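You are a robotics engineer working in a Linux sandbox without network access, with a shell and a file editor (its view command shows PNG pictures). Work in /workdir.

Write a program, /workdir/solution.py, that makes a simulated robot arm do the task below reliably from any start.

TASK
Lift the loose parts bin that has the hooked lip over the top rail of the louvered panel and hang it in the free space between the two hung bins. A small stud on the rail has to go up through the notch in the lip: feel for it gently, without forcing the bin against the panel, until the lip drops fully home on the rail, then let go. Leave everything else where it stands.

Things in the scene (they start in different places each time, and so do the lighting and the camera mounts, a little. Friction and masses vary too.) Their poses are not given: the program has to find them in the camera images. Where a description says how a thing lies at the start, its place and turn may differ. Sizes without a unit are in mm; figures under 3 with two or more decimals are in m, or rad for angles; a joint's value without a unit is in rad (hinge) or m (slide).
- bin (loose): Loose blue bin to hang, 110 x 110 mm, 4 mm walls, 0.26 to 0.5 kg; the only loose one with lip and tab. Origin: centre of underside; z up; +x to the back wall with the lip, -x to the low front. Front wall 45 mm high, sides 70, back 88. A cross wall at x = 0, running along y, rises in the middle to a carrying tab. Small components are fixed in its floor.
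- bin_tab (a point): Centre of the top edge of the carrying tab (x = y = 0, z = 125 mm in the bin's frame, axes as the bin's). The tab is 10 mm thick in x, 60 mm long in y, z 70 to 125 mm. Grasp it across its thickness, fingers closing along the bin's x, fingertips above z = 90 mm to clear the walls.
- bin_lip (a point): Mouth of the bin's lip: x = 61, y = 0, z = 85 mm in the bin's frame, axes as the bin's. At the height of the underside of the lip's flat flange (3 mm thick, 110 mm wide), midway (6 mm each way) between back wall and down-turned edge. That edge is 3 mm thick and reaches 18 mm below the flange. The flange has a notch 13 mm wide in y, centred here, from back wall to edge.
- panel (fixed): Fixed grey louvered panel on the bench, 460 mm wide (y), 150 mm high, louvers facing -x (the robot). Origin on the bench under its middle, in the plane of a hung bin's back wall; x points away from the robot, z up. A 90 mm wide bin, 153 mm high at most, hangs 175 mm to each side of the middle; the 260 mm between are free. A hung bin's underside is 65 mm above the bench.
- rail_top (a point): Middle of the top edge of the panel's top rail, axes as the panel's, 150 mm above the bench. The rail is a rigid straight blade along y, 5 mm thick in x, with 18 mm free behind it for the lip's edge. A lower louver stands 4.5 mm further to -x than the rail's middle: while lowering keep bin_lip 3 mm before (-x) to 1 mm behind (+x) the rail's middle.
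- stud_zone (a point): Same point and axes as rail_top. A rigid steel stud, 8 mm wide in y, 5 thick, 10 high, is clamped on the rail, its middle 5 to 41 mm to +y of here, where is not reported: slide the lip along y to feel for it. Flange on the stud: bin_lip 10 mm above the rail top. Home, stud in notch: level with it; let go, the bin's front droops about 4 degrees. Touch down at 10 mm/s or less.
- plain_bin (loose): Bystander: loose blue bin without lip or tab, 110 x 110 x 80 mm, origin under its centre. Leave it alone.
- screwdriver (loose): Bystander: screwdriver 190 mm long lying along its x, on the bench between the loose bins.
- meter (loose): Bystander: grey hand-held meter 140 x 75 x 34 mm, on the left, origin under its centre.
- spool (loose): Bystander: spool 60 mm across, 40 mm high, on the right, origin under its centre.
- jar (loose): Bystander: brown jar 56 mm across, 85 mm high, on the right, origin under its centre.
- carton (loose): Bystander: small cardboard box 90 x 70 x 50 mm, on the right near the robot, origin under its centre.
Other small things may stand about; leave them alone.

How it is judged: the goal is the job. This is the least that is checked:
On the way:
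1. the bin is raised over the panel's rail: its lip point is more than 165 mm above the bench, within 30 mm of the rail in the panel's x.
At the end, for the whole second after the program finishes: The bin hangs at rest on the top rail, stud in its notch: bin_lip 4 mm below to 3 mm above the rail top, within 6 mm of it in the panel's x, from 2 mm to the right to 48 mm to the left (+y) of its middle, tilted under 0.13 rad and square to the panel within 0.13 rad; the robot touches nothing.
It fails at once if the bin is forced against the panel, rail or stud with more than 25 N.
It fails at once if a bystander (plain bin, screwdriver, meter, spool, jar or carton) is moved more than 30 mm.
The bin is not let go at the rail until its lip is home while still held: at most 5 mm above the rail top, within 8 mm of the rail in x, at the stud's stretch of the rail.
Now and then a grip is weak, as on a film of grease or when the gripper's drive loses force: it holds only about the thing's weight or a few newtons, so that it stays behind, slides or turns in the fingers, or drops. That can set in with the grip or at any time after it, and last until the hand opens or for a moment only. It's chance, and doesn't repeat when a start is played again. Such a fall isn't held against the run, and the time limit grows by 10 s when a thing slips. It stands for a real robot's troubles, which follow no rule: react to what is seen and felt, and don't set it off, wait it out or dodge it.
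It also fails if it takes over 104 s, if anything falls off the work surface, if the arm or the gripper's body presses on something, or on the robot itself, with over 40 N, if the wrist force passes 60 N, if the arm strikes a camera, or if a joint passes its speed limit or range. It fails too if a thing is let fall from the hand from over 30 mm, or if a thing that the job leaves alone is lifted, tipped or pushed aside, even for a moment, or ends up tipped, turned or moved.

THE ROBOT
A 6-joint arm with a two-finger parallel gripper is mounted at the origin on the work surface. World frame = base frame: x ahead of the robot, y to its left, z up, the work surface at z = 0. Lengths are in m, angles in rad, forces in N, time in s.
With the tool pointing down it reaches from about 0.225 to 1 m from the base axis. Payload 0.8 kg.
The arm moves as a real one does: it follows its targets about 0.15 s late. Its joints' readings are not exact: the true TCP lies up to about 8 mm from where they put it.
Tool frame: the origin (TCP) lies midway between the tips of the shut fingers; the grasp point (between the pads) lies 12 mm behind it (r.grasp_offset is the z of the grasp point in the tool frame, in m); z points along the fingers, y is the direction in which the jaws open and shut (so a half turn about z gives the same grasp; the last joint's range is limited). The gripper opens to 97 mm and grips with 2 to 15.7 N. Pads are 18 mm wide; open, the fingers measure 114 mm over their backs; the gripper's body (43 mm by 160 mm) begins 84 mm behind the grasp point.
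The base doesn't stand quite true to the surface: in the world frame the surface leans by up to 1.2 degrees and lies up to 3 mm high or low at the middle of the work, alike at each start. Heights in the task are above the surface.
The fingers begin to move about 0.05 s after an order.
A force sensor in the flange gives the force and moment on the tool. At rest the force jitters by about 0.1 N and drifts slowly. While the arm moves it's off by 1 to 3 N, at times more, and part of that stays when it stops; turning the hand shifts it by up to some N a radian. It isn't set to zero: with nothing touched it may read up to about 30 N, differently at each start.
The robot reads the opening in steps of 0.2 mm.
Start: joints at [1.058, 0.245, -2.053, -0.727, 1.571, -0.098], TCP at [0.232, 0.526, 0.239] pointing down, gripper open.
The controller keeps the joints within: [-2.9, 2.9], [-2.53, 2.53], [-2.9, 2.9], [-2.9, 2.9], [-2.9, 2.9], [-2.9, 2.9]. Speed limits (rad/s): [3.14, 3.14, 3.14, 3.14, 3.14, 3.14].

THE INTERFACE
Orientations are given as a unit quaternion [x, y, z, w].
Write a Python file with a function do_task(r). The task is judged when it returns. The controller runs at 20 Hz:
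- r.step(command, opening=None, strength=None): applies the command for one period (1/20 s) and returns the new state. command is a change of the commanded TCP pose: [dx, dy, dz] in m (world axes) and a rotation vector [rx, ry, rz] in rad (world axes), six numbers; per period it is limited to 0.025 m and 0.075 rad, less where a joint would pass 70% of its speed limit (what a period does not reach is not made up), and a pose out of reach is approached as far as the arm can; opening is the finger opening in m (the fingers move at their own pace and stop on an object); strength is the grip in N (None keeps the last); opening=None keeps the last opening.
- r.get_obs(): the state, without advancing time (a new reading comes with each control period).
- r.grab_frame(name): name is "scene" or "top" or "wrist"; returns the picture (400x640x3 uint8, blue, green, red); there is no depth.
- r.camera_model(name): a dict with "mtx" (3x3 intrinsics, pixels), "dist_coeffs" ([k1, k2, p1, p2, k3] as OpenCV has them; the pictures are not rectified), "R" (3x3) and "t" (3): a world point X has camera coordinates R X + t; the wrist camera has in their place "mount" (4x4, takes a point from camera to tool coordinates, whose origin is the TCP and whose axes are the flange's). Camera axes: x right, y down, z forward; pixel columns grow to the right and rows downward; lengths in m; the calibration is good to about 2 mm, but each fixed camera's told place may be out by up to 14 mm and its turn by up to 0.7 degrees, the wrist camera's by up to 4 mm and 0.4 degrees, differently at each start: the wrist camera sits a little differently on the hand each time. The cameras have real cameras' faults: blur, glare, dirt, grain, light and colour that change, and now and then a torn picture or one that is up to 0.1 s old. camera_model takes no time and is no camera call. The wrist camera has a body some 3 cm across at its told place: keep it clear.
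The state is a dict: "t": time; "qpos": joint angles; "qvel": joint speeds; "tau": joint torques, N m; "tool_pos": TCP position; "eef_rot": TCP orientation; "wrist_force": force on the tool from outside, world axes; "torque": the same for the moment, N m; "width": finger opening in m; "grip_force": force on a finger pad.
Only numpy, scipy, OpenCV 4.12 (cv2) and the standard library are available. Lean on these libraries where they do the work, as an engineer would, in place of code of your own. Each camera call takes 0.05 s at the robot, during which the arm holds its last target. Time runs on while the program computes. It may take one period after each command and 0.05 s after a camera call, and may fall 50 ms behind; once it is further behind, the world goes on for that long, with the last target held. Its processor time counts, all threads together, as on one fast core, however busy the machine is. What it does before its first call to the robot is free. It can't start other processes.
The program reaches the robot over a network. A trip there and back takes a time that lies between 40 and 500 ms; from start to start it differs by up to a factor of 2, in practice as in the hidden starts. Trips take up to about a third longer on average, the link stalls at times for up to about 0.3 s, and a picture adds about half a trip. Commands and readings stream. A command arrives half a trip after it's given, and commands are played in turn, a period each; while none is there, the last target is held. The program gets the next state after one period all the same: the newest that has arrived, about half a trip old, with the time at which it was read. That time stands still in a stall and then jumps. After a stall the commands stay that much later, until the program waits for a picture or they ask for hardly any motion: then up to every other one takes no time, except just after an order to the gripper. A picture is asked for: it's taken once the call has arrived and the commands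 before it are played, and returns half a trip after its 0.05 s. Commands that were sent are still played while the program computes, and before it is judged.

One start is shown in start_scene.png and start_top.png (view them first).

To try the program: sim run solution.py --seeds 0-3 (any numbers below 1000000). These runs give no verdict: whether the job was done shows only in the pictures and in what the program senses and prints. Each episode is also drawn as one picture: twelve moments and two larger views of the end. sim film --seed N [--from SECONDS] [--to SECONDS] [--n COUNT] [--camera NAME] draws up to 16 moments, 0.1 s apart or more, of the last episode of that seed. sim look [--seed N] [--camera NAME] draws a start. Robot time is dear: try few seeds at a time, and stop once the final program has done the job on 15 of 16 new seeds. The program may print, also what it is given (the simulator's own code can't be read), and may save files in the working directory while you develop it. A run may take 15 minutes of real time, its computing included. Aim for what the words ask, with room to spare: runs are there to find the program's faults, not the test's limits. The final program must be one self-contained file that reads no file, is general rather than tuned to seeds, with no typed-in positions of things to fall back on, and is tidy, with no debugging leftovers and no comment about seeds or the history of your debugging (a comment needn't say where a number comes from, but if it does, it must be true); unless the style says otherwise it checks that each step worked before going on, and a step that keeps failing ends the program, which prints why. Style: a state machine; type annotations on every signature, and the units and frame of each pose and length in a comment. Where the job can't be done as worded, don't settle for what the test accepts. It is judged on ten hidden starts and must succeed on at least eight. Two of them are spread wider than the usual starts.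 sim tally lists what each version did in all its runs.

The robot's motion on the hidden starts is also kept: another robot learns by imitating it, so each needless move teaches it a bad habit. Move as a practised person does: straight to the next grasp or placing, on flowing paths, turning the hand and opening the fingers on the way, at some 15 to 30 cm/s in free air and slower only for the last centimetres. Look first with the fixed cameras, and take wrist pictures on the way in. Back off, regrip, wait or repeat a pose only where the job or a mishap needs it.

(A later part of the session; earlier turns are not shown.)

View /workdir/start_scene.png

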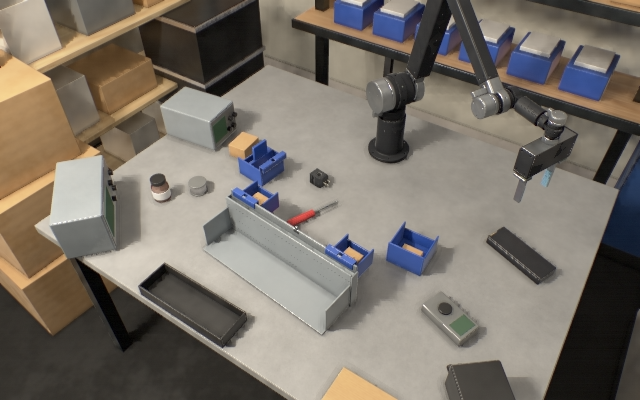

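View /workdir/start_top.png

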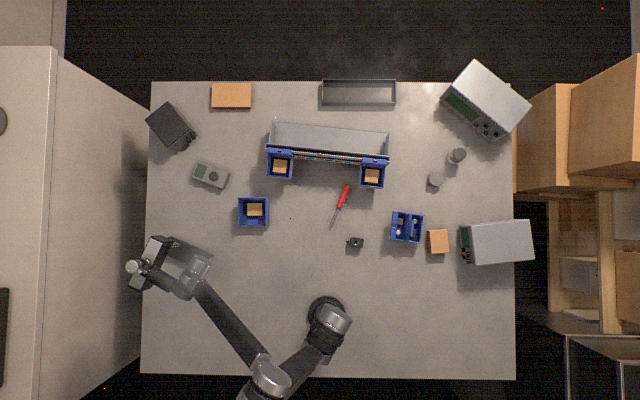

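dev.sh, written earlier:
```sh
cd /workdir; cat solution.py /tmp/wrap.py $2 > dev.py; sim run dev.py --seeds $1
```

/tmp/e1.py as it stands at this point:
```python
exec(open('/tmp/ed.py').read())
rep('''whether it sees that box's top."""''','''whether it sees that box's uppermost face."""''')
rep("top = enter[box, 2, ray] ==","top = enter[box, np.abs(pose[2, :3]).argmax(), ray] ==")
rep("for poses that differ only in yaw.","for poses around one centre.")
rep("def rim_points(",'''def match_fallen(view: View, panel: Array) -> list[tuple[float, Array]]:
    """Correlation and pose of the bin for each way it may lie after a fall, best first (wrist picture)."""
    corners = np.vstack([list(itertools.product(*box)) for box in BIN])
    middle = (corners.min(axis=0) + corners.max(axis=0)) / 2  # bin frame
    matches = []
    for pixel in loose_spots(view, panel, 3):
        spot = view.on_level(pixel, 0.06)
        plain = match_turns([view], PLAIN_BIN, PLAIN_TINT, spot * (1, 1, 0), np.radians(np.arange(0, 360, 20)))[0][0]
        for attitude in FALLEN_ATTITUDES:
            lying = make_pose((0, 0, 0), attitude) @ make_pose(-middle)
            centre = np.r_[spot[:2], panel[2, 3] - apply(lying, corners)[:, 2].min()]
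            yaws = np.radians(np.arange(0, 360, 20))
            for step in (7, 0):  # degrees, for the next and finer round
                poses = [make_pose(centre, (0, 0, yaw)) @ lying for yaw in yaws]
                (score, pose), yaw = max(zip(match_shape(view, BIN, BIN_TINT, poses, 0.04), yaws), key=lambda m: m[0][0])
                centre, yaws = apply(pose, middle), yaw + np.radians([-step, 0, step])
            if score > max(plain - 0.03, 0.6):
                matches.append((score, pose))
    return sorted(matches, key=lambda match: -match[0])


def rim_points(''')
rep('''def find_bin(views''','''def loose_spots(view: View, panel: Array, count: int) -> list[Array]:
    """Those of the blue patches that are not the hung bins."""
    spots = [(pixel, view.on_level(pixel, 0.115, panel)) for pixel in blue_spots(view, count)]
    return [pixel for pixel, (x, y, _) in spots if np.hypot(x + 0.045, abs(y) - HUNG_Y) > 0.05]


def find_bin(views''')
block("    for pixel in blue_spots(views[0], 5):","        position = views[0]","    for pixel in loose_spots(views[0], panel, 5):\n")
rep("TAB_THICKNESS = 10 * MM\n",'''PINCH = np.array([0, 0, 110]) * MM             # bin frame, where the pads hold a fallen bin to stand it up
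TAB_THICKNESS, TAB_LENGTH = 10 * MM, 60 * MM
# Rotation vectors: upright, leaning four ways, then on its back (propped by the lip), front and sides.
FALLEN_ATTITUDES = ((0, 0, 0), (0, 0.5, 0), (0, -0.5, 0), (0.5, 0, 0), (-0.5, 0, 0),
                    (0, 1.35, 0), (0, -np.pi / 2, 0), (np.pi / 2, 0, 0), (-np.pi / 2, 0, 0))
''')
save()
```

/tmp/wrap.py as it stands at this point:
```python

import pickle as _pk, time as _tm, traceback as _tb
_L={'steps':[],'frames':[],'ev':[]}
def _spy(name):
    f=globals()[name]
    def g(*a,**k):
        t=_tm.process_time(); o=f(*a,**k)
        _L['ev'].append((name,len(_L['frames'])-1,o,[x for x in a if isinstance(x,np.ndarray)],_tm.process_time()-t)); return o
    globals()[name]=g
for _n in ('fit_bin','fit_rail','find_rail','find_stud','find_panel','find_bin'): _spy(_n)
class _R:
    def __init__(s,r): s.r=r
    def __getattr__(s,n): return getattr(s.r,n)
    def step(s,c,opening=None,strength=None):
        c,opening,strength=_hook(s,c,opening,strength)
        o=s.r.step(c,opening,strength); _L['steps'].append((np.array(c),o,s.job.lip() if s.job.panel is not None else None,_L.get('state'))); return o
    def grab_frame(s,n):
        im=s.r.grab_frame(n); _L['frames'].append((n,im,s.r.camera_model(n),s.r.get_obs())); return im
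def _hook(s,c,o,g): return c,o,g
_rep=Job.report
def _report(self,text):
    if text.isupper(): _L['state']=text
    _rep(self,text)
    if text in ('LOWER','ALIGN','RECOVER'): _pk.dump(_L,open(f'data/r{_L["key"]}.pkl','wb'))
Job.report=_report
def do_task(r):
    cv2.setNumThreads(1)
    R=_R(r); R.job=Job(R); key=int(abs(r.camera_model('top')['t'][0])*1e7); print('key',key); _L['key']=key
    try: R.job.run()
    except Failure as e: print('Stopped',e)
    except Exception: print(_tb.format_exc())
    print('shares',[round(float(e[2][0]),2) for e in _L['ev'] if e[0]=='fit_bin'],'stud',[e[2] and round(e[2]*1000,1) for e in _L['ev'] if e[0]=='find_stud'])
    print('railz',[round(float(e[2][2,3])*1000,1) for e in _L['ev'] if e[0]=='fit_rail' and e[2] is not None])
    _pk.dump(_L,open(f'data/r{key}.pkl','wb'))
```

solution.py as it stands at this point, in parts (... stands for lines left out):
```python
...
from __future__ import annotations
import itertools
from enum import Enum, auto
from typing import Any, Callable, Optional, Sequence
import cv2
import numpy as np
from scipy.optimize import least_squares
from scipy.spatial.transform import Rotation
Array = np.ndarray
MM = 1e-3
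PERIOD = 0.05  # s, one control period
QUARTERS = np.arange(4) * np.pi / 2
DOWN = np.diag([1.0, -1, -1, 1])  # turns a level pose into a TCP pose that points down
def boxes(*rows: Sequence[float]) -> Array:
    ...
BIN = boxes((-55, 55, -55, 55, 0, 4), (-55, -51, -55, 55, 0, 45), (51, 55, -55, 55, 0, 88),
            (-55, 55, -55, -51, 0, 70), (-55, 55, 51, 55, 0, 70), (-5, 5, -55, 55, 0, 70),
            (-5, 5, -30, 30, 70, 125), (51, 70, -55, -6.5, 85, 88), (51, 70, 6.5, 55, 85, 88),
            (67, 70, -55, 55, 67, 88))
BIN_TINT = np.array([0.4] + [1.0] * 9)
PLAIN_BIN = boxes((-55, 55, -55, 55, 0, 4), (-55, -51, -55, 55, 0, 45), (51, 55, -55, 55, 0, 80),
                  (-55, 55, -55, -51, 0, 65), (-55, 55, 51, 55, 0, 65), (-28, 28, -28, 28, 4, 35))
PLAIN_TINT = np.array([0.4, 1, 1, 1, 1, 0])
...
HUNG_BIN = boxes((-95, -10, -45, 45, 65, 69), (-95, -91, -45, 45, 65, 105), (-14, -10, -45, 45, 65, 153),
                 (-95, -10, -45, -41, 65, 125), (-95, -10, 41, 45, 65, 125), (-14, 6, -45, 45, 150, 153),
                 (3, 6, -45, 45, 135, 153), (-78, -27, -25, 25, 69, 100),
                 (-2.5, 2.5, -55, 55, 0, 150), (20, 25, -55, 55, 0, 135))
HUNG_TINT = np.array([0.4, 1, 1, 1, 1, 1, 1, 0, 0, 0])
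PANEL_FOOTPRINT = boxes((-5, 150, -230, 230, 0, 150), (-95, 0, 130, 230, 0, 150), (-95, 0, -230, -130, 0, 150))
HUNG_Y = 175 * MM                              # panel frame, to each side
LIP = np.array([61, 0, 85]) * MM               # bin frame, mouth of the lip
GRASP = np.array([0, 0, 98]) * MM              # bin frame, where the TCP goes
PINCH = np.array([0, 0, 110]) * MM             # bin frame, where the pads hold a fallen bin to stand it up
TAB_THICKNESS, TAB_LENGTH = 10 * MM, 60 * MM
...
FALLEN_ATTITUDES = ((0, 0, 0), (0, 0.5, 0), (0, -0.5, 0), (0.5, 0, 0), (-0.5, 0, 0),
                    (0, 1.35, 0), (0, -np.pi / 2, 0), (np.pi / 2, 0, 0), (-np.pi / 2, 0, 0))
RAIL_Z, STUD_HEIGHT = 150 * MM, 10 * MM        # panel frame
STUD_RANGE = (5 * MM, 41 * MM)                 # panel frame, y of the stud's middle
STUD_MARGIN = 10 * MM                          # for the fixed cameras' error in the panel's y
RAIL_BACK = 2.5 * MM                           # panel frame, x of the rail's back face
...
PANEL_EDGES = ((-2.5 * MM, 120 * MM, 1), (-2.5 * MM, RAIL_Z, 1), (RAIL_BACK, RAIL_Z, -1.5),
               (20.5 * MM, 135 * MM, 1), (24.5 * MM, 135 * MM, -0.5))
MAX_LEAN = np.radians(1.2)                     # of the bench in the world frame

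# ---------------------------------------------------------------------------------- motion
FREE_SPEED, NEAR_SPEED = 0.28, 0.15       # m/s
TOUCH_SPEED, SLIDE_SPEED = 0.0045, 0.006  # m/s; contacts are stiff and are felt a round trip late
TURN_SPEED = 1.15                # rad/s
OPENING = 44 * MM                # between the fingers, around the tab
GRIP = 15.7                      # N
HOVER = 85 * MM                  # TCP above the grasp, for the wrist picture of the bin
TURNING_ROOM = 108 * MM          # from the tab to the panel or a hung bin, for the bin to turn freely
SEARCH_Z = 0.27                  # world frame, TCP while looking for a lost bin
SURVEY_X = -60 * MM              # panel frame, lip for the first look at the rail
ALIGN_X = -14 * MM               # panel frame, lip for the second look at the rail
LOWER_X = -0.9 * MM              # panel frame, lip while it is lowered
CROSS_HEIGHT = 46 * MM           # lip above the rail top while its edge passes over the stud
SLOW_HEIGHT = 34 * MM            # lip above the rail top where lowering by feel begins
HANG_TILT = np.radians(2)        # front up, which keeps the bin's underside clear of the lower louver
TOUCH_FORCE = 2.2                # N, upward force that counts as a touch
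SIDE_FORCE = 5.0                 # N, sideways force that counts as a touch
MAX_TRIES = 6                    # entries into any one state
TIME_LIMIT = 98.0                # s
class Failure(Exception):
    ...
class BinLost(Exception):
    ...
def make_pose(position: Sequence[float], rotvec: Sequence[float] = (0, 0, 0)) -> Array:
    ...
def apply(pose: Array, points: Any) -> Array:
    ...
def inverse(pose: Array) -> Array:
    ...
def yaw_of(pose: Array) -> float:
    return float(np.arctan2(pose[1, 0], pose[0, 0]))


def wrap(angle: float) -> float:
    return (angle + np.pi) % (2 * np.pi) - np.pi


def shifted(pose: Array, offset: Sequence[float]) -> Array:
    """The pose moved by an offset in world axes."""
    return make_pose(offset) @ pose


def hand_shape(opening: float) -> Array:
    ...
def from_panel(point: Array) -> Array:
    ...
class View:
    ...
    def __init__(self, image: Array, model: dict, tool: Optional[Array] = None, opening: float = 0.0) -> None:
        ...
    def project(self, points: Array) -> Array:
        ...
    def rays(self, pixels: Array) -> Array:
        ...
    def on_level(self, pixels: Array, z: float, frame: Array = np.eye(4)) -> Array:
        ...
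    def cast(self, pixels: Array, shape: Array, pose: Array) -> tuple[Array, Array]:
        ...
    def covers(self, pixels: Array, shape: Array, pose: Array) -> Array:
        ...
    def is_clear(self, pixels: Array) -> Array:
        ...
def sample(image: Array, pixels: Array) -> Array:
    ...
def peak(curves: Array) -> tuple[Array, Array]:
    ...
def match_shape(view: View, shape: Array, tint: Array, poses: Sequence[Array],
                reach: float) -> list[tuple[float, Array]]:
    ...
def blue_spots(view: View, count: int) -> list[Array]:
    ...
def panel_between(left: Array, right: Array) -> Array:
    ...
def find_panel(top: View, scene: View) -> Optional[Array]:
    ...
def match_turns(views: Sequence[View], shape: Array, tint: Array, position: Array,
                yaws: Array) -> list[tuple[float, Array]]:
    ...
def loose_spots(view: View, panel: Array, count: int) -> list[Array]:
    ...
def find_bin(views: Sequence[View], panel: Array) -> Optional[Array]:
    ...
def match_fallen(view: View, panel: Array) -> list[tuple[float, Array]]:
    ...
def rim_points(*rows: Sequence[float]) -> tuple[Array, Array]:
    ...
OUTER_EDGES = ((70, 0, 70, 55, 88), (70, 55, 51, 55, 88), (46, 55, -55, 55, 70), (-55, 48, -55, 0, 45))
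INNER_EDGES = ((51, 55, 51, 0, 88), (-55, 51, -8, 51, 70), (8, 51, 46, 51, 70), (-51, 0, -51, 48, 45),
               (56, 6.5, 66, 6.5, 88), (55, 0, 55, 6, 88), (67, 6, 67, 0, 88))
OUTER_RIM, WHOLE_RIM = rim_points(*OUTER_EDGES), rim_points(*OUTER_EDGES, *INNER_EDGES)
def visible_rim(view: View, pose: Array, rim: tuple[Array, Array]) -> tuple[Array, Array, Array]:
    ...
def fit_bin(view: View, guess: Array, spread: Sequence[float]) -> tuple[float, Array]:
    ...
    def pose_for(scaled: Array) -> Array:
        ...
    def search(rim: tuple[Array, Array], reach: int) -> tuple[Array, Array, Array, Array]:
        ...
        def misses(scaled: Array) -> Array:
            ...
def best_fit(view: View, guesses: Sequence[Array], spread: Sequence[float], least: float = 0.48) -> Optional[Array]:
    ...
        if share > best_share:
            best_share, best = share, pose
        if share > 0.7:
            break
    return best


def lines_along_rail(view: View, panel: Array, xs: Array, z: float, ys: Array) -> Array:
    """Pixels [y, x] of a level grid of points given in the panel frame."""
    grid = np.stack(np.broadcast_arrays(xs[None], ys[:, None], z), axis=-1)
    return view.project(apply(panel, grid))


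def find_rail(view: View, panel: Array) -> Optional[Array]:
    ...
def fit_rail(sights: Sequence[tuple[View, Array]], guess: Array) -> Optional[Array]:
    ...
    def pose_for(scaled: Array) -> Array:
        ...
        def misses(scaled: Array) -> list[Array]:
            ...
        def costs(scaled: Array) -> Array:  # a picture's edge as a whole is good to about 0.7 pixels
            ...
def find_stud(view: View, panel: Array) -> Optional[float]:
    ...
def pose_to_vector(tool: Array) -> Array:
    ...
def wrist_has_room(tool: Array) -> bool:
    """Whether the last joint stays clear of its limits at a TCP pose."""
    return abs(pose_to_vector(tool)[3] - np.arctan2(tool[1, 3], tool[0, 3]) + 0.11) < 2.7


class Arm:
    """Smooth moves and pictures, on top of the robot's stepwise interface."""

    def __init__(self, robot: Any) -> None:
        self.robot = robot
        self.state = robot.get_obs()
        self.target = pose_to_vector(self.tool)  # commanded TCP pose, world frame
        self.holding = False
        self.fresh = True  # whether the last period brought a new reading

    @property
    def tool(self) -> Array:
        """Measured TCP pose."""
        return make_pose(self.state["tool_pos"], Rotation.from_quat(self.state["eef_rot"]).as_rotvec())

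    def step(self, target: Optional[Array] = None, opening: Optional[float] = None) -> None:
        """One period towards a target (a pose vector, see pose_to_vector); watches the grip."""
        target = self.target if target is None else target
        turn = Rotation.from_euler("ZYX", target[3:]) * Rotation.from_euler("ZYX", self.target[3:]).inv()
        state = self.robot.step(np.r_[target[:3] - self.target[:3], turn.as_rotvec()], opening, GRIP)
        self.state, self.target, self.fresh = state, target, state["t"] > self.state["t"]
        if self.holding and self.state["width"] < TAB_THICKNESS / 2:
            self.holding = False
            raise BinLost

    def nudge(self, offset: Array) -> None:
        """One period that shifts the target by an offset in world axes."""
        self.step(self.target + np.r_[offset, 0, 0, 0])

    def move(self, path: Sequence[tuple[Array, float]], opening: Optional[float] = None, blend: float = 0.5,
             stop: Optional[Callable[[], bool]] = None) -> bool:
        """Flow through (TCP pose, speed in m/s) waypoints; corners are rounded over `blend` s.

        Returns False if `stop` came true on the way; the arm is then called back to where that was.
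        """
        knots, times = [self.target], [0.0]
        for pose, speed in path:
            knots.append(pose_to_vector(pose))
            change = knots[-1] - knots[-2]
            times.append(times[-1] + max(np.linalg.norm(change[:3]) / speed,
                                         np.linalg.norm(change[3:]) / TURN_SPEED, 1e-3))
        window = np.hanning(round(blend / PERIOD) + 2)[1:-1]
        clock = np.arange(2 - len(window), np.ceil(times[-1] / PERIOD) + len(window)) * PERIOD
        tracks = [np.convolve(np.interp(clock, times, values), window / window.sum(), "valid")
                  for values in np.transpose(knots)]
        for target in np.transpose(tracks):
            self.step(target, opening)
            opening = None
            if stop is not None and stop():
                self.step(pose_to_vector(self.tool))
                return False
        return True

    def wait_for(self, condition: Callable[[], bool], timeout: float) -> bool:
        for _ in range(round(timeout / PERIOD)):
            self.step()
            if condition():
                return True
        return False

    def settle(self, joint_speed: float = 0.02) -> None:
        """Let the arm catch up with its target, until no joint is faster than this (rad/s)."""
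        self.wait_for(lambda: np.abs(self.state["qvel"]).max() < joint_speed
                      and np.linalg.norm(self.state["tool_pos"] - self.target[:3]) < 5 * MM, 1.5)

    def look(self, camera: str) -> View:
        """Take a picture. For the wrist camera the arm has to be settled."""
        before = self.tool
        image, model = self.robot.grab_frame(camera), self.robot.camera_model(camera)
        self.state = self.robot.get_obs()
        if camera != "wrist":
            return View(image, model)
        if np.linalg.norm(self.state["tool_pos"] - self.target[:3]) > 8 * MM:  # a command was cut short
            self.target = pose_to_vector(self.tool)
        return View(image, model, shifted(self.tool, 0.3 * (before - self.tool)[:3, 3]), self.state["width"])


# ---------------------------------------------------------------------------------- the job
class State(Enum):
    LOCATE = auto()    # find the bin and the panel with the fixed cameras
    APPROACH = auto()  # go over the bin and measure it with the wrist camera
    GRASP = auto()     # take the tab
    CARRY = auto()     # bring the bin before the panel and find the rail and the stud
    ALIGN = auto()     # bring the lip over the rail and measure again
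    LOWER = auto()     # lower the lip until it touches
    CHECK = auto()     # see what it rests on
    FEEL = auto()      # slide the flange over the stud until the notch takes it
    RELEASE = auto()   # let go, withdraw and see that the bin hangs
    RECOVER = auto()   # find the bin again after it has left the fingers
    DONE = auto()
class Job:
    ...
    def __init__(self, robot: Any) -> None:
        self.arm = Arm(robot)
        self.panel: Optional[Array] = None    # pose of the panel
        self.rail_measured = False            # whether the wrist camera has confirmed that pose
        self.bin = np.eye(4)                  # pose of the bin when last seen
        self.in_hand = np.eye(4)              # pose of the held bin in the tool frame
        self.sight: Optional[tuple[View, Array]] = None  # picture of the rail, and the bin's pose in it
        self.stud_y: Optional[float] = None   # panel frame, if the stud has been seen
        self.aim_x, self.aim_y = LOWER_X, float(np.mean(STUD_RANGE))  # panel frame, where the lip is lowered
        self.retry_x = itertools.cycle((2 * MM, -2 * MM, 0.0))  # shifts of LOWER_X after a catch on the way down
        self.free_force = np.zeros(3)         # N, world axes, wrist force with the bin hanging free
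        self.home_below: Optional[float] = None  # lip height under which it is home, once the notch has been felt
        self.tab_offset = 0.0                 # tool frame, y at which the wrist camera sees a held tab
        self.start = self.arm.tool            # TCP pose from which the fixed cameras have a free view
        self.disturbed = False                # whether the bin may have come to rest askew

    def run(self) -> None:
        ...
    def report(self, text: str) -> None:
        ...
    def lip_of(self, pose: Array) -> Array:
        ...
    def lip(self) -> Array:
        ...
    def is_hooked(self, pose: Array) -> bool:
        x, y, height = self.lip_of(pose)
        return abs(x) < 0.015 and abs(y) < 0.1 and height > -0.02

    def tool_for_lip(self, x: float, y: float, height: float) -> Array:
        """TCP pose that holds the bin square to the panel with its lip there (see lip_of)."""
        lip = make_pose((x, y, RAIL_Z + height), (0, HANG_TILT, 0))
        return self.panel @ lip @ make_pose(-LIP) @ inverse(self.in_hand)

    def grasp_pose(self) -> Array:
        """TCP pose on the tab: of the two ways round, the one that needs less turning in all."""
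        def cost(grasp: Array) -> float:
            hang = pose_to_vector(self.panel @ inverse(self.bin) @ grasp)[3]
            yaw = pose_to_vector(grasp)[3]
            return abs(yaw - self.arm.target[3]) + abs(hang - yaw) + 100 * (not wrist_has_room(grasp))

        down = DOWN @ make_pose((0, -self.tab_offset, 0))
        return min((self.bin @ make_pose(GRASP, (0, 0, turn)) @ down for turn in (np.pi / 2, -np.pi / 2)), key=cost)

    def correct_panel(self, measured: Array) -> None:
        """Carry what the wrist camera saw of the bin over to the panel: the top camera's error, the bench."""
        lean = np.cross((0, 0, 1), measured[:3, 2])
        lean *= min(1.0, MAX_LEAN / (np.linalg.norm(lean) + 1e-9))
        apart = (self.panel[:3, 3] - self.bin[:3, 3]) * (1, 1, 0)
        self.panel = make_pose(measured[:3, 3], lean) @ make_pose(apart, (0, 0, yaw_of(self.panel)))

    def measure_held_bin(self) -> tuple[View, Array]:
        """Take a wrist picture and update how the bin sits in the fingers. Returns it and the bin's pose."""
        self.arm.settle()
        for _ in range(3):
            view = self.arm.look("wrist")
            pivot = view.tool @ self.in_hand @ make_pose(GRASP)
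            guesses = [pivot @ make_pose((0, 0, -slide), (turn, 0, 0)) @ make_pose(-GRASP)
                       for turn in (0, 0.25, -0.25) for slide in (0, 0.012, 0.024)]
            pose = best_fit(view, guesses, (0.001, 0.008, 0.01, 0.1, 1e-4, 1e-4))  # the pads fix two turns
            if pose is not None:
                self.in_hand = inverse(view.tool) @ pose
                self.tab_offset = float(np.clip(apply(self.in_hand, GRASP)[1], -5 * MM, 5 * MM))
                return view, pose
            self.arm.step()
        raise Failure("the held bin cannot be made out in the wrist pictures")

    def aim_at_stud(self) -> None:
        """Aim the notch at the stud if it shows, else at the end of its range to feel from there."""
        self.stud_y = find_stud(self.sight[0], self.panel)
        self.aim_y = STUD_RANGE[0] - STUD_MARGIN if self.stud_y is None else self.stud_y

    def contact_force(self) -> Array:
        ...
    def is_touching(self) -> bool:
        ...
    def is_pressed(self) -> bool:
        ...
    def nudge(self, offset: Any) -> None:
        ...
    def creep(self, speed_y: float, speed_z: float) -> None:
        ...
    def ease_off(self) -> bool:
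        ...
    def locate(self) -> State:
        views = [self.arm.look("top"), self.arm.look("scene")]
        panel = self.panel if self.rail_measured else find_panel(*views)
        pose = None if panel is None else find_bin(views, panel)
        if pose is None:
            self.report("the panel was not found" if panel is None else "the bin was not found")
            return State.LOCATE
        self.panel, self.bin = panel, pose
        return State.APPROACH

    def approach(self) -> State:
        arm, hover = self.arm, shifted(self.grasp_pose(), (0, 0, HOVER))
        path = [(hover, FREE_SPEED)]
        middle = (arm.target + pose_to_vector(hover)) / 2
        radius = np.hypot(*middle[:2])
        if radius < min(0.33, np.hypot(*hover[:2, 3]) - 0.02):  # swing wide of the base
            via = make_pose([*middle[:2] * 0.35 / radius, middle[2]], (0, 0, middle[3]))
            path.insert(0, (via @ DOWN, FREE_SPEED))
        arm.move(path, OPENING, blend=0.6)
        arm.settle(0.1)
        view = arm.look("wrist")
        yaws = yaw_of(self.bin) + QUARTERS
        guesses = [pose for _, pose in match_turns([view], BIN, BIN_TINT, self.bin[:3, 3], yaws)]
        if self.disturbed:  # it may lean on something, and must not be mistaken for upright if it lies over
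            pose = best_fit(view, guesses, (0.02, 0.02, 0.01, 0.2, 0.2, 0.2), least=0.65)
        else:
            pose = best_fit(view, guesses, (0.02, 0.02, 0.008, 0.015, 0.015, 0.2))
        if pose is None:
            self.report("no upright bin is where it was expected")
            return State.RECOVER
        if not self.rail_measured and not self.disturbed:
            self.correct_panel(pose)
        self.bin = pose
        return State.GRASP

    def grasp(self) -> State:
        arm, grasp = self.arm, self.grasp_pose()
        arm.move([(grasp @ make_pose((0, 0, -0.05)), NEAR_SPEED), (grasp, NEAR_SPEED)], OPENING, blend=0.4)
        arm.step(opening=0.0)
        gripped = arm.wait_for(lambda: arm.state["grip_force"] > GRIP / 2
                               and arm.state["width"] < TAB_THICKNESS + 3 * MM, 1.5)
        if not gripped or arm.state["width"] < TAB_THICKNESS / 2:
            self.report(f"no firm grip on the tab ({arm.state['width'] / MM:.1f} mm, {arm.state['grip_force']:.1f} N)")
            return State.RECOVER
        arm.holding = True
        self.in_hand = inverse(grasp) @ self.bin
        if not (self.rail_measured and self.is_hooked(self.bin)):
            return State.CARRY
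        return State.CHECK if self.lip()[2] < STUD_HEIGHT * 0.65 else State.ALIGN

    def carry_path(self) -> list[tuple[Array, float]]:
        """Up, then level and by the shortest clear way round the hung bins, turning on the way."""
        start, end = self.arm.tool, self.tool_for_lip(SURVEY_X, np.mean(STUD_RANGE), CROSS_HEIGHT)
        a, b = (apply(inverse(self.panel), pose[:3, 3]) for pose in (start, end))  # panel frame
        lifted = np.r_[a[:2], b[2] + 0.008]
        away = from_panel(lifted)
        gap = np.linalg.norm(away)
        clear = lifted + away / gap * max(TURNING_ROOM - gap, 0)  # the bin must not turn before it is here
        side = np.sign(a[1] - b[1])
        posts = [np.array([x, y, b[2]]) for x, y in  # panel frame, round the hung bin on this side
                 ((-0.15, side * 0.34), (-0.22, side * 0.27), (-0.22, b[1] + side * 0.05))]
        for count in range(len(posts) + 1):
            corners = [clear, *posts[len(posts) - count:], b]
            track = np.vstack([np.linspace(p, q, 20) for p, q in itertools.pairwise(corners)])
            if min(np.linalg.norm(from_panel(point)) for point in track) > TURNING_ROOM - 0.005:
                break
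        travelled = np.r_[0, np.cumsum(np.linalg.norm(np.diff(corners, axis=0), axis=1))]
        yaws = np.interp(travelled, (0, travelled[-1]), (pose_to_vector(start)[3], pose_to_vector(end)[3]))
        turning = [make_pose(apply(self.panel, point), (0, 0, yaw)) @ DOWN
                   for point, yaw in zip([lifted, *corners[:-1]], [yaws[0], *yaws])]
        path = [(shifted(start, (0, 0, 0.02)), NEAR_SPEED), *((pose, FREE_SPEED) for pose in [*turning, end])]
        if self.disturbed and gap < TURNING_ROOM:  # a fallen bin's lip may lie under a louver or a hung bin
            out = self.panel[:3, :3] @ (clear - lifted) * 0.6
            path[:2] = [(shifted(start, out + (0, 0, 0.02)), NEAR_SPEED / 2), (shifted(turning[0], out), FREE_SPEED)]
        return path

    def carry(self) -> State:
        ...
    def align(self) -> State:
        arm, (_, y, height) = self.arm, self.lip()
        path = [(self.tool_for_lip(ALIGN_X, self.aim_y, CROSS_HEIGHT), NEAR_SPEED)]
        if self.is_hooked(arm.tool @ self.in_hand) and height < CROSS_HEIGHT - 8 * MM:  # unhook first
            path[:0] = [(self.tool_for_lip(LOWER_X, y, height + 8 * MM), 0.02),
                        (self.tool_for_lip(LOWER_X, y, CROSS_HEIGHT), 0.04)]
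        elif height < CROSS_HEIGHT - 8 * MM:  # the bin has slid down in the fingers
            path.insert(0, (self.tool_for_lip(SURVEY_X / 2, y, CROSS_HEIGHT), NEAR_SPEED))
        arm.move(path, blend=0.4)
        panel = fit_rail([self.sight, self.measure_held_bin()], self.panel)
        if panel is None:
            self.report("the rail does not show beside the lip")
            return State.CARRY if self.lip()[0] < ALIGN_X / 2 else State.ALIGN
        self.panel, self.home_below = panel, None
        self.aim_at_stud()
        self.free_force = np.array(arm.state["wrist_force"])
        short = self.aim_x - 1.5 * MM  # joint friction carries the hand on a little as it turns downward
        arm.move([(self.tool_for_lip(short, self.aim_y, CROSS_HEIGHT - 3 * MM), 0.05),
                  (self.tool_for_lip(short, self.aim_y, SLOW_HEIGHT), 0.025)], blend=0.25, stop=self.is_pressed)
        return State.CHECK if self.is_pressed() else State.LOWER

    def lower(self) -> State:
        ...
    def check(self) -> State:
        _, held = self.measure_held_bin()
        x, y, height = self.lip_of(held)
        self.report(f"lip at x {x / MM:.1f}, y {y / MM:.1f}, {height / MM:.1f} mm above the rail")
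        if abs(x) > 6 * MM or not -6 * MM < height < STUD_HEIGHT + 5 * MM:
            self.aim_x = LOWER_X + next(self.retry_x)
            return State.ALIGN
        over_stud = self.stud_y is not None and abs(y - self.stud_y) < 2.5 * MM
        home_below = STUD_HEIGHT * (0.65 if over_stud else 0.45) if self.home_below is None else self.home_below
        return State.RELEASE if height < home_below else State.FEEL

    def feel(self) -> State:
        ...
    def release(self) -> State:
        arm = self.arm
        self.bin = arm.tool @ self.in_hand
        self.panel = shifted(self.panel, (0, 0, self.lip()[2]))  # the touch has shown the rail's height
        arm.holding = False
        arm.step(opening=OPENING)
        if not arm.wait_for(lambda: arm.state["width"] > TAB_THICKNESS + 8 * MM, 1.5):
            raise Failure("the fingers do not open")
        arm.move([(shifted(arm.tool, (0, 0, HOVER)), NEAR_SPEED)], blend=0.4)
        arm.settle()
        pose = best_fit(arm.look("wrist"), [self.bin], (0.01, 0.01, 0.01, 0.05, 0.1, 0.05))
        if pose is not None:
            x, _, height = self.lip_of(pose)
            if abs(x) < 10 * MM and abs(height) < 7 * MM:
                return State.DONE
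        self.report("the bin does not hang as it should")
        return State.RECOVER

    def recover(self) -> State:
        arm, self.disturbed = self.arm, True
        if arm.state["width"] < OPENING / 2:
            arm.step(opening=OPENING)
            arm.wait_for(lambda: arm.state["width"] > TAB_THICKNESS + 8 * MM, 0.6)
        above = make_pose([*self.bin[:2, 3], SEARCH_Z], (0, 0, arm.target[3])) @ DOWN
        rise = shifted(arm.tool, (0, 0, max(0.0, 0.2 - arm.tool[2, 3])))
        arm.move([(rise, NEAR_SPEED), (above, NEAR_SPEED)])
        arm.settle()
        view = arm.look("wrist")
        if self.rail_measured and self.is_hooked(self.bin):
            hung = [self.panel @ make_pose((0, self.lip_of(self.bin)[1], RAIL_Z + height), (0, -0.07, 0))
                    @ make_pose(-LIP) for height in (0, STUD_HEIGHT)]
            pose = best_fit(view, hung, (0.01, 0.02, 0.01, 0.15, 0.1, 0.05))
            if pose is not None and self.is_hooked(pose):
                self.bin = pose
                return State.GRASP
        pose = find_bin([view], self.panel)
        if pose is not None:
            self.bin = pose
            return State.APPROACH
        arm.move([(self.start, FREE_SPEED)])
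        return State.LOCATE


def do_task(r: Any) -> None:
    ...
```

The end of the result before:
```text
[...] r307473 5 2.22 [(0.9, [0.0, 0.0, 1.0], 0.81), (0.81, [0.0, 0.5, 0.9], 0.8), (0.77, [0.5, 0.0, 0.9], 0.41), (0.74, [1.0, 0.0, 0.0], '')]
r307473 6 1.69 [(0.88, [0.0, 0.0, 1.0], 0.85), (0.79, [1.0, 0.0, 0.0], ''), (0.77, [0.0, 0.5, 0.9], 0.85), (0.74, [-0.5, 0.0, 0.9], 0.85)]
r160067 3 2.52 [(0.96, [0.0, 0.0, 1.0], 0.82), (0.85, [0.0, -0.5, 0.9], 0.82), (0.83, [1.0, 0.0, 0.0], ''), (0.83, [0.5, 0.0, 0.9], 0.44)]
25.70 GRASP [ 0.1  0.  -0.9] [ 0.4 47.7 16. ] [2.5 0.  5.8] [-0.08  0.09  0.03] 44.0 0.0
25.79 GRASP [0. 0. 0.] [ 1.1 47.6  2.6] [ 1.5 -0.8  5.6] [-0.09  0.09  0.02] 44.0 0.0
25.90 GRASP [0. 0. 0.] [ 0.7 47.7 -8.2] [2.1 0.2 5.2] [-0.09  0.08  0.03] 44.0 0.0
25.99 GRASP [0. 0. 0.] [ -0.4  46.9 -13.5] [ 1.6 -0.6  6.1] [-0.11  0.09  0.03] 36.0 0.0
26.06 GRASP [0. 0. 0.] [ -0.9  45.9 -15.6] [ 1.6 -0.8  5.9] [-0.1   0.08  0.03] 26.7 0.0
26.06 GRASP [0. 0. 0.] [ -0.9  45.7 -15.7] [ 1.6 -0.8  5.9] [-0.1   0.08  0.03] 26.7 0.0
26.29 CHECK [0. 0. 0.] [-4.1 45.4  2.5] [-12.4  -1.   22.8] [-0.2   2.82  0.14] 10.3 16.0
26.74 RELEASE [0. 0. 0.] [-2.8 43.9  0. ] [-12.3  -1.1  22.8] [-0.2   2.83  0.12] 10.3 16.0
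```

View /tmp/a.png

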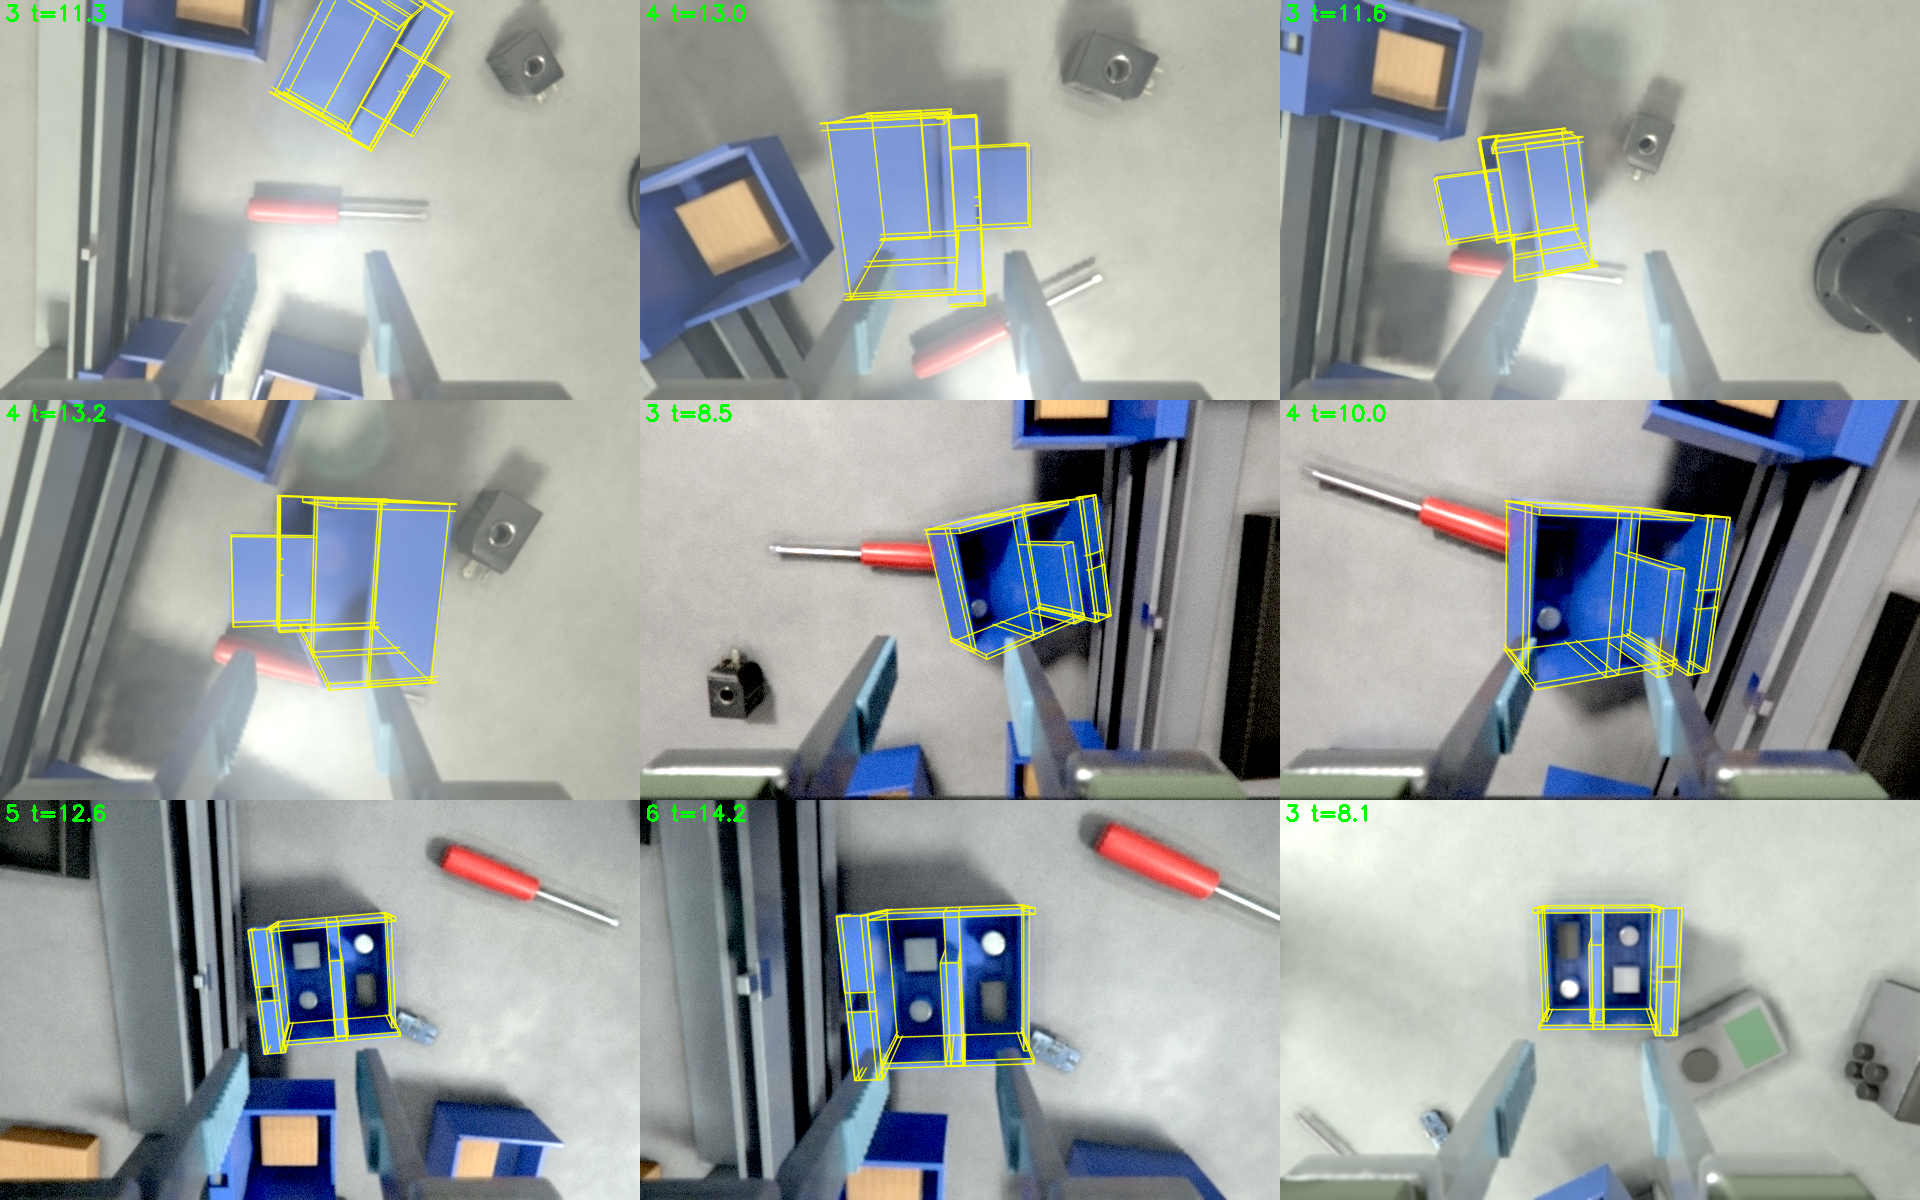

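```bash
cd /workdir; cat > /tmp/e1.py <<'E'
exec(open('/tmp/ed.py').read())
rep("GRIP = 15.7                      # N\n","GRIP, SOFT_GRIP = 15.7, 6.0      # N; in the soft grip the bin can swivel and give way\nMAX_GRASP_TILT = 0.35            # rad; a bin that leans more is stood up first\n")
rep("turn.as_rotvec()], opening, GRIP)","turn.as_rotvec()], opening, self.strength)")
rep("        self.holding = False\n        self.fresh","        self.strength = GRIP\n        self.holding = False  # whether the tab ought to be between the fingers\n        self.fresh")
rep('''    def settle(self''','''    def close_on(self, thickness: float, strength: float) -> bool:
        """Close the fingers; a grip that feels weak is taken again. Returns whether such a thing is held."""
        self.strength = strength
        for _ in range(2):
            self.step(opening=0.0)
            self.wait_for(lambda: self.state["grip_force"] > 0.5 and self.state["width"] < thickness + 3 * MM, 1.2)
            if abs(self.state["width"] - thickness) > 5 * MM:
                return False
            if self.state["grip_force"] > strength / 2 or self.wait_for(lambda: self.state["grip_force"] > strength / 2, 0.3):
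                return True
            self.open_to(thickness + 20 * MM)
        return False

    def open_to(self, opening: float) -> None:
        """Open the fingers and wait until they are clear of what they held."""
        self.holding, clear = False, min(self.state["width"] + 8 * MM, opening - 2 * MM)
        self.step(opening=opening)
        if not self.wait_for(lambda: self.state["width"] > clear, 2.0):
            raise Failure("the fingers do not open")

    def settle(self''')
rep("def shifted(pose",'''def tilt_of(pose: Array) -> float:
    return float(np.arccos(np.clip(pose[2, 2], -1, 1)))


def shifted(pose''')
rep("    DONE = auto()","    STAND_UP = auto()  # put a bin that has fallen over back on its base\n    DONE = auto()")
rep("        self.in_hand = np.eye(4) ","        self.first_place = np.eye(4)          # pose of the bin as it stood at the start\n        self.in_hand = np.eye(4) ")
block("    def grasp_pose(self)","    def correct_panel",'''    def best_way_round(self, grasp: Array, carried: Array) -> Array:
        """Of a TCP pose and its half turn, the one with less turning to it and on to `carried @ grasp`."""
        def cost(pose: Array) -> float:
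            yaw, final_yaw = pose_to_vector(pose)[3], pose_to_vector(carried @ pose)[3]
            cramped = not (wrist_has_room(pose) and wrist_has_room(carried @ pose))
            return abs(yaw - self.arm.target[3]) + abs(final_yaw - yaw) + 100 * cramped

        return min((grasp, grasp @ make_pose((0, 0, 0), (0, 0, np.pi))), key=cost)

    def grasp_pose(self) -> Array:
        """TCP pose on the tab."""
        grasp = self.bin @ make_pose(GRASP, (0, 0, np.pi / 2)) @ DOWN
        return self.best_way_round(grasp, self.panel @ inverse(self.bin)) @ make_pose((0, -self.tab_offset, 0))

''')
rep("            pose = best_fit(view, guesses, (0.001, 0.008, 0.01, 0.1, 1e-4, 1e-4))  # the pads fix two turns\n",
"            pose = best_fit(view, guesses, (0.001, 0.008, 0.01, 0.1, 1e-4, 1e-4))  # the pads fix two turns\n")
block("        if self.disturbed:  # it may lean","        if pose is None:\n            self.report(\"no upright",'''        if self.disturbed:
            pose = fit_fallen(view, guesses)
        else:
            pose = best_fit(view, guesses, (0.02, 0.02, 0.008, 0.015, 0.015, 0.2))
''')
rep("def lines_along_rail",'''def fit_fallen(view: View, guesses: Sequence[Array]) -> Optional[Array]:
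    """The pose of a bin that may lean on something; the fit is strict, as it might also lie over."""
    return best_fit(view, guesses, (0.02, 0.02, 0.01, 0.2, 0.2, 0.2), least=0.65)


def lines_along_rail''')
rep('''        if not self.rail_measured and not self.disturbed:
            self.correct_panel(pose)
        self.bin = pose
        return State.GRASP
''','''        if not self.disturbed:
            self.correct_panel(pose)
            self.first_place = pose
        return self.found(pose)
''')
rep('''    def aim_at_stud(''','''    def found(self, pose: Array) -> State:
        """Note where the loose bin is and name the state that picks it up."""
        self.bin = pose
        return State.GRASP if tilt_of(pose) < MAX_GRASP_TILT else State.STAND_UP

    def aim_at_stud(''')
block("    def grasp(self)","    def carry_path",'''    def grasp(self) -> State:
        arm, grasp, hooked = self.arm, self.grasp_pose(), self.is_hooked(self.bin)
        arm.move([(grasp @ make_pose((0, 0, -0.05)), NEAR_SPEED), (grasp, NEAR_SPEED)], OPENING, blend=0.4)
        if hooked:  # on the rail the bin cannot slide to meet the fingers
            arm.settle()
        if not arm.close_on(TAB_THICKNESS, SOFT_GRIP if hooked else GRIP):
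            self.report(f"no firm grip on the tab ({arm.state['width'] / MM:.1f} mm, {arm.state['grip_force']:.1f} N)")
            return State.RECOVER
        arm.holding, self.in_hand = True, inverse(grasp) @ self.bin
        if not hooked:
            return State.CARRY
        return State.CHECK if self.lip()[2] < STUD_HEIGHT * 0.65 else State.ALIGN

''')
rep("        return abs(x) < 0.015 and","        return self.rail_measured and abs(x) < 0.015 and")
rep("        if self.rail_measured and self.is_hooked(self.bin):\n            hung","        if self.is_hooked(self.bin):\n            hung")
rep("        arm, (_, y, height) = self.arm, self.lip()\n","        arm, (_, y, height) = self.arm, self.lip()\n        arm.strength = GRIP\n")
rep("if abs(x) > 6 * MM or not -6 * MM < height < STUD_HEIGHT + 5 * MM:","if abs(x) > 8 * MM or not -12 * MM < height < STUD_HEIGHT + 5 * MM:")
block("        self.panel = shifted(self.panel, (0, 0, self.lip()[2]))","        arm.move([(shifted(arm.tool, (0, 0, HOVER))",'''        self.panel = shifted(self.panel, (0, 0, max(self.lip()[2], -3 * MM)))  # the touch has shown the rail's height
        arm.open_to(OPENING)
''')
block("        if arm.state[\"width\"] < OPENING / 2:","        above = make_pose",'''        if arm.state["width"] < OPENING / 2:
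            arm.open_to(OPENING)
''')
block("        pose = find_bin([view], self.panel)\n","def do_task",'''        rough = find_bin([view], self.panel)
        pose = None if rough is None else fit_fallen(view, [rough])
        if pose is not None:
            return self.found(pose)
        rough = find_fallen(view, self.panel)
        if rough is None:  # not in the wrist picture: give the fixed cameras a free view
            arm.move([(self.start, FREE_SPEED)])
            return State.LOCATE
        pose = fit_fallen(view, [rough]) if tilt_of(rough) < 1 else None
        if pose is None and tilt_of(rough) < MAX_GRASP_TILT:  # too near the picture's edge to be measured
            self.bin = rough
            return State.APPROACH
        return self.found(rough if pose is None else pose)

    def stand_up(self) -> State:
        """Pinch the tab along the axis of the tilt, so that the bin swivels upright as it is raised."""
        arm, up = self.arm, self.bin[2, :3]  # the world's z in the bin's axes
        on_side = abs(up[1]) > abs(up[0])
        thickness, edge = (TAB_THICKNESS, np.array([0, 1, 0])) if on_side else (TAB_LENGTH, np.array([1, 0, 0]))
        jaws = self.bin[:3, :3] @ np.cross(edge, (0, 0, 1))
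        foot = apply(self.bin, -0.055 * np.sign(up @ edge) * edge)  # world, middle of the base's lowest edge
        axis = np.cross(self.bin[:3, 2], (0, 0, 1))
        turn = axis / np.linalg.norm(axis) * tilt_of(self.bin)

        def raised(share: float) -> Array:
            """Pose of the bin after this share of its turn about the foot, which comes off the bench a little."""
            return make_pose(foot + (0, 0, 0.02 * share), share * turn) @ make_pose(-foot) @ self.bin

        def pinching(pose: Array, hand: Array) -> Array:
            """TCP pose, turned like `hand`, with the pads on the tab of a bin at this pose."""
            return shifted(hand, apply(pose, PINCH) + (0, 0, arm.robot.grasp_offset) - hand[:3, 3])

        hand = pinching(raised(1), make_pose((0, 0, 0), (0, 0, np.arctan2(-jaws[0], jaws[1]))) @ DOWN)
        hand = self.best_way_round(hand, self.first_place @ inverse(raised(1)))
        grasp, place = pinching(self.bin, hand), self.first_place @ inverse(raised(1)) @ hand
        arm.move([(shifted(grasp, (0, 0, 0.2 - grasp[2, 3])), FREE_SPEED), (grasp, NEAR_SPEED)], thickness + 0.03)
        if arm.close_on(thickness, SOFT_GRIP):
            arc = [(pinching(raised(share), hand), 0.1) for share in (0.25, 0.5, 0.75, 1)]
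            over = [(shifted(pose, (0, 0, SEARCH_Z + 0.02 - pose[2, 3])), NEAR_SPEED) for pose in (hand, place)]
            arm.move([*arc, *over, (shifted(place, (0, 0, 0.03)), NEAR_SPEED), (place, 0.04)],
                     stop=lambda: arm.state["width"] < thickness / 2)
            arm.settle()
        self.bin = shifted(self.first_place, (arm.tool - place)[:3, 3] * (1, 1, 0))
        arm.open_to(thickness + 0.03)
        return State.RECOVER


''')
rep("def match_fallen(view: View, panel: Array) -> list[tuple[float, Array]]:\n    \"\"\"Correlation and pose of the bin for each way it may lie after a fall, best first (wrist picture).","def find_fallen(view: View, panel: Array) -> Optional[Array]:\n    \"\"\"Rough pose of the bin in a wrist picture, whichever way it lies after a fall.")
rep("    matches = []\n    for pixel in loose_spots(view, panel, 3):","    best_score, best = 0.75, None\n    for pixel in loose_spots(view, panel, 3):")
rep('''            if score > max(plain - 0.03, 0.6):
                matches.append((score, pose))
    return sorted(matches, key=lambda match: -match[0])
''','''            if score > max(plain, best_score):
                best_score, best = score, pose
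    return best
''')
rep("        panel = self.panel if self.rail_measured else find_panel(*views)","        panel = self.panel if self.disturbed else find_panel(*views)")
save()
E
python3 /tmp/e1.py; sed -i "s/'find_bin')/'find_bin','find_fallen')/; s/('LOWER','ALIGN','RECOVER')/('LOWER','ALIGN','RECOVER','STAND_UP')/" /tmp/wrap.py
for s in 2 4-5 8; do bash /tmp/dev.sh $s /tmp/h3.py| grep -v -E "printed|0.0 s  LOCATE"; done
```

```text
seed 2: ran (49.71 s, 1.78 s of it while the program computed)
  peaks (forces smoothed over 0.04 s; joint_speed as a share of its limit): {'wrist_N': 13.77, 'joint_speed': 0.47}
    key 89297
      0.5 s  APPROACH
      5.2 s  GRASP
      6.8 s  CARRY
      9.3 s  the bin has slipped out of the fingers
      9.3 s  RECOVER
     11.6 s  STAND_UP
     25.0 s  RECOVER
     27.4 s  GRASP
     30.3 s  CARRY
     34.5 s  ALIGN
     36.7 s  LOWER
     46.1 s  CHECK
     46.4 s  lip at x 0.5, y 26.0, 0.6 mm above the rail
     46.4 s  RELEASE
     48.3 s  the bin hangs on the rail
    shares [0.93, 0.51, 0.9, 0.95, 0.95, 0.96, 0.97] stud [24.0, 24.9]
    railz [-4.4, -7.0]
seed 2 drawn, picture: /workdir/pics/film_57_2.png
1 run
seed 4: ran (24.12 s, 0.33 s of it while the program computed)
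  peaks (forces smoothed over 0.04 s; joint_speed as a share of its limit): {'wrist_N': 4.66, 'joint_speed': 0.48}
    key 160067
      0.5 s  APPROACH
      3.0 s  GRASP
      5.7 s  CARRY
      8.7 s  ALIGN
     10.8 s  LOWER
     20.5 s  CHECK
     20.9 s  lip at x 1.3, y 33.2, -2.4 mm above the rail
     20.9 s  RELEASE
     22.8 s  the bin hangs on the rail
    shares [0.89, 0.79, 0.8, 0.84, 0.88] stud [33.5, 32.5]
    railz [-2.1, -5.2]
seed 5: ran (40.76 s, 1.84 s of it while the program computed)
  peaks (forces smoothed over 0.04 s; joint_speed as a share of its limit): {'wrist_N': 10.89, 'joint_speed': 0.38}
    key 75510
      0.5 s  APPROACH
      3.3 s  GRASP
      4.8 s  CARRY
      6.7 s  the bin has slipped out of the fingers
      6.7 s  RECOVER
      8.4 s  STAND_UP
     18.2 s  RECOVER
     20.4 s  GRASP
     23.1 s  CARRY
     25.6 s  ALIGN
     27.7 s  LOWER
     37.1 s  CHECK
     37.6 s  lip at x 0.6, y 5.4, 0.0 mm above the rail
     37.6 s  RELEASE
     39.4 s  the bin hangs on the rail
    shares [0.83, 0.54, 0.55, 0.85, 0.82, 0.81, 0.82, 0.83] stud [3.8, 4.5]
    railz [-4.8, -7.6]
seed 4 drawn, picture: /workdir/pics/film_59_4.png
seed 5 drawn, picture: /workdir/pics/film_59_5.png
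2 run
seed 8: ran (22.46 s, 0.54 s of it while the program computed)
  peaks (forces smoothed over 0.04 s; joint_speed as a share of its limit): {'wrist_N': 5.84, 'joint_speed': 0.53}
    key 272685
      0.3 s  APPROACH
      3.1 s  GRASP
      4.6 s  CARRY
      7.1 s  ALIGN
      9.2 s  LOWER
     18.9 s  CHECK
     19.2 s  lip at x 2.2, y 41.8, -6.4 mm above the rail
     19.2 s  RELEASE
     21.1 s  the bin hangs on the rail
    shares [0.93, 0.93, 0.9, 0.84, 0.96] stud [41.4, 41.4]
    railz [-2.3, -2.5]
seed 8 drawn, picture: /workdir/pics/film_60_8.png
1 run
```

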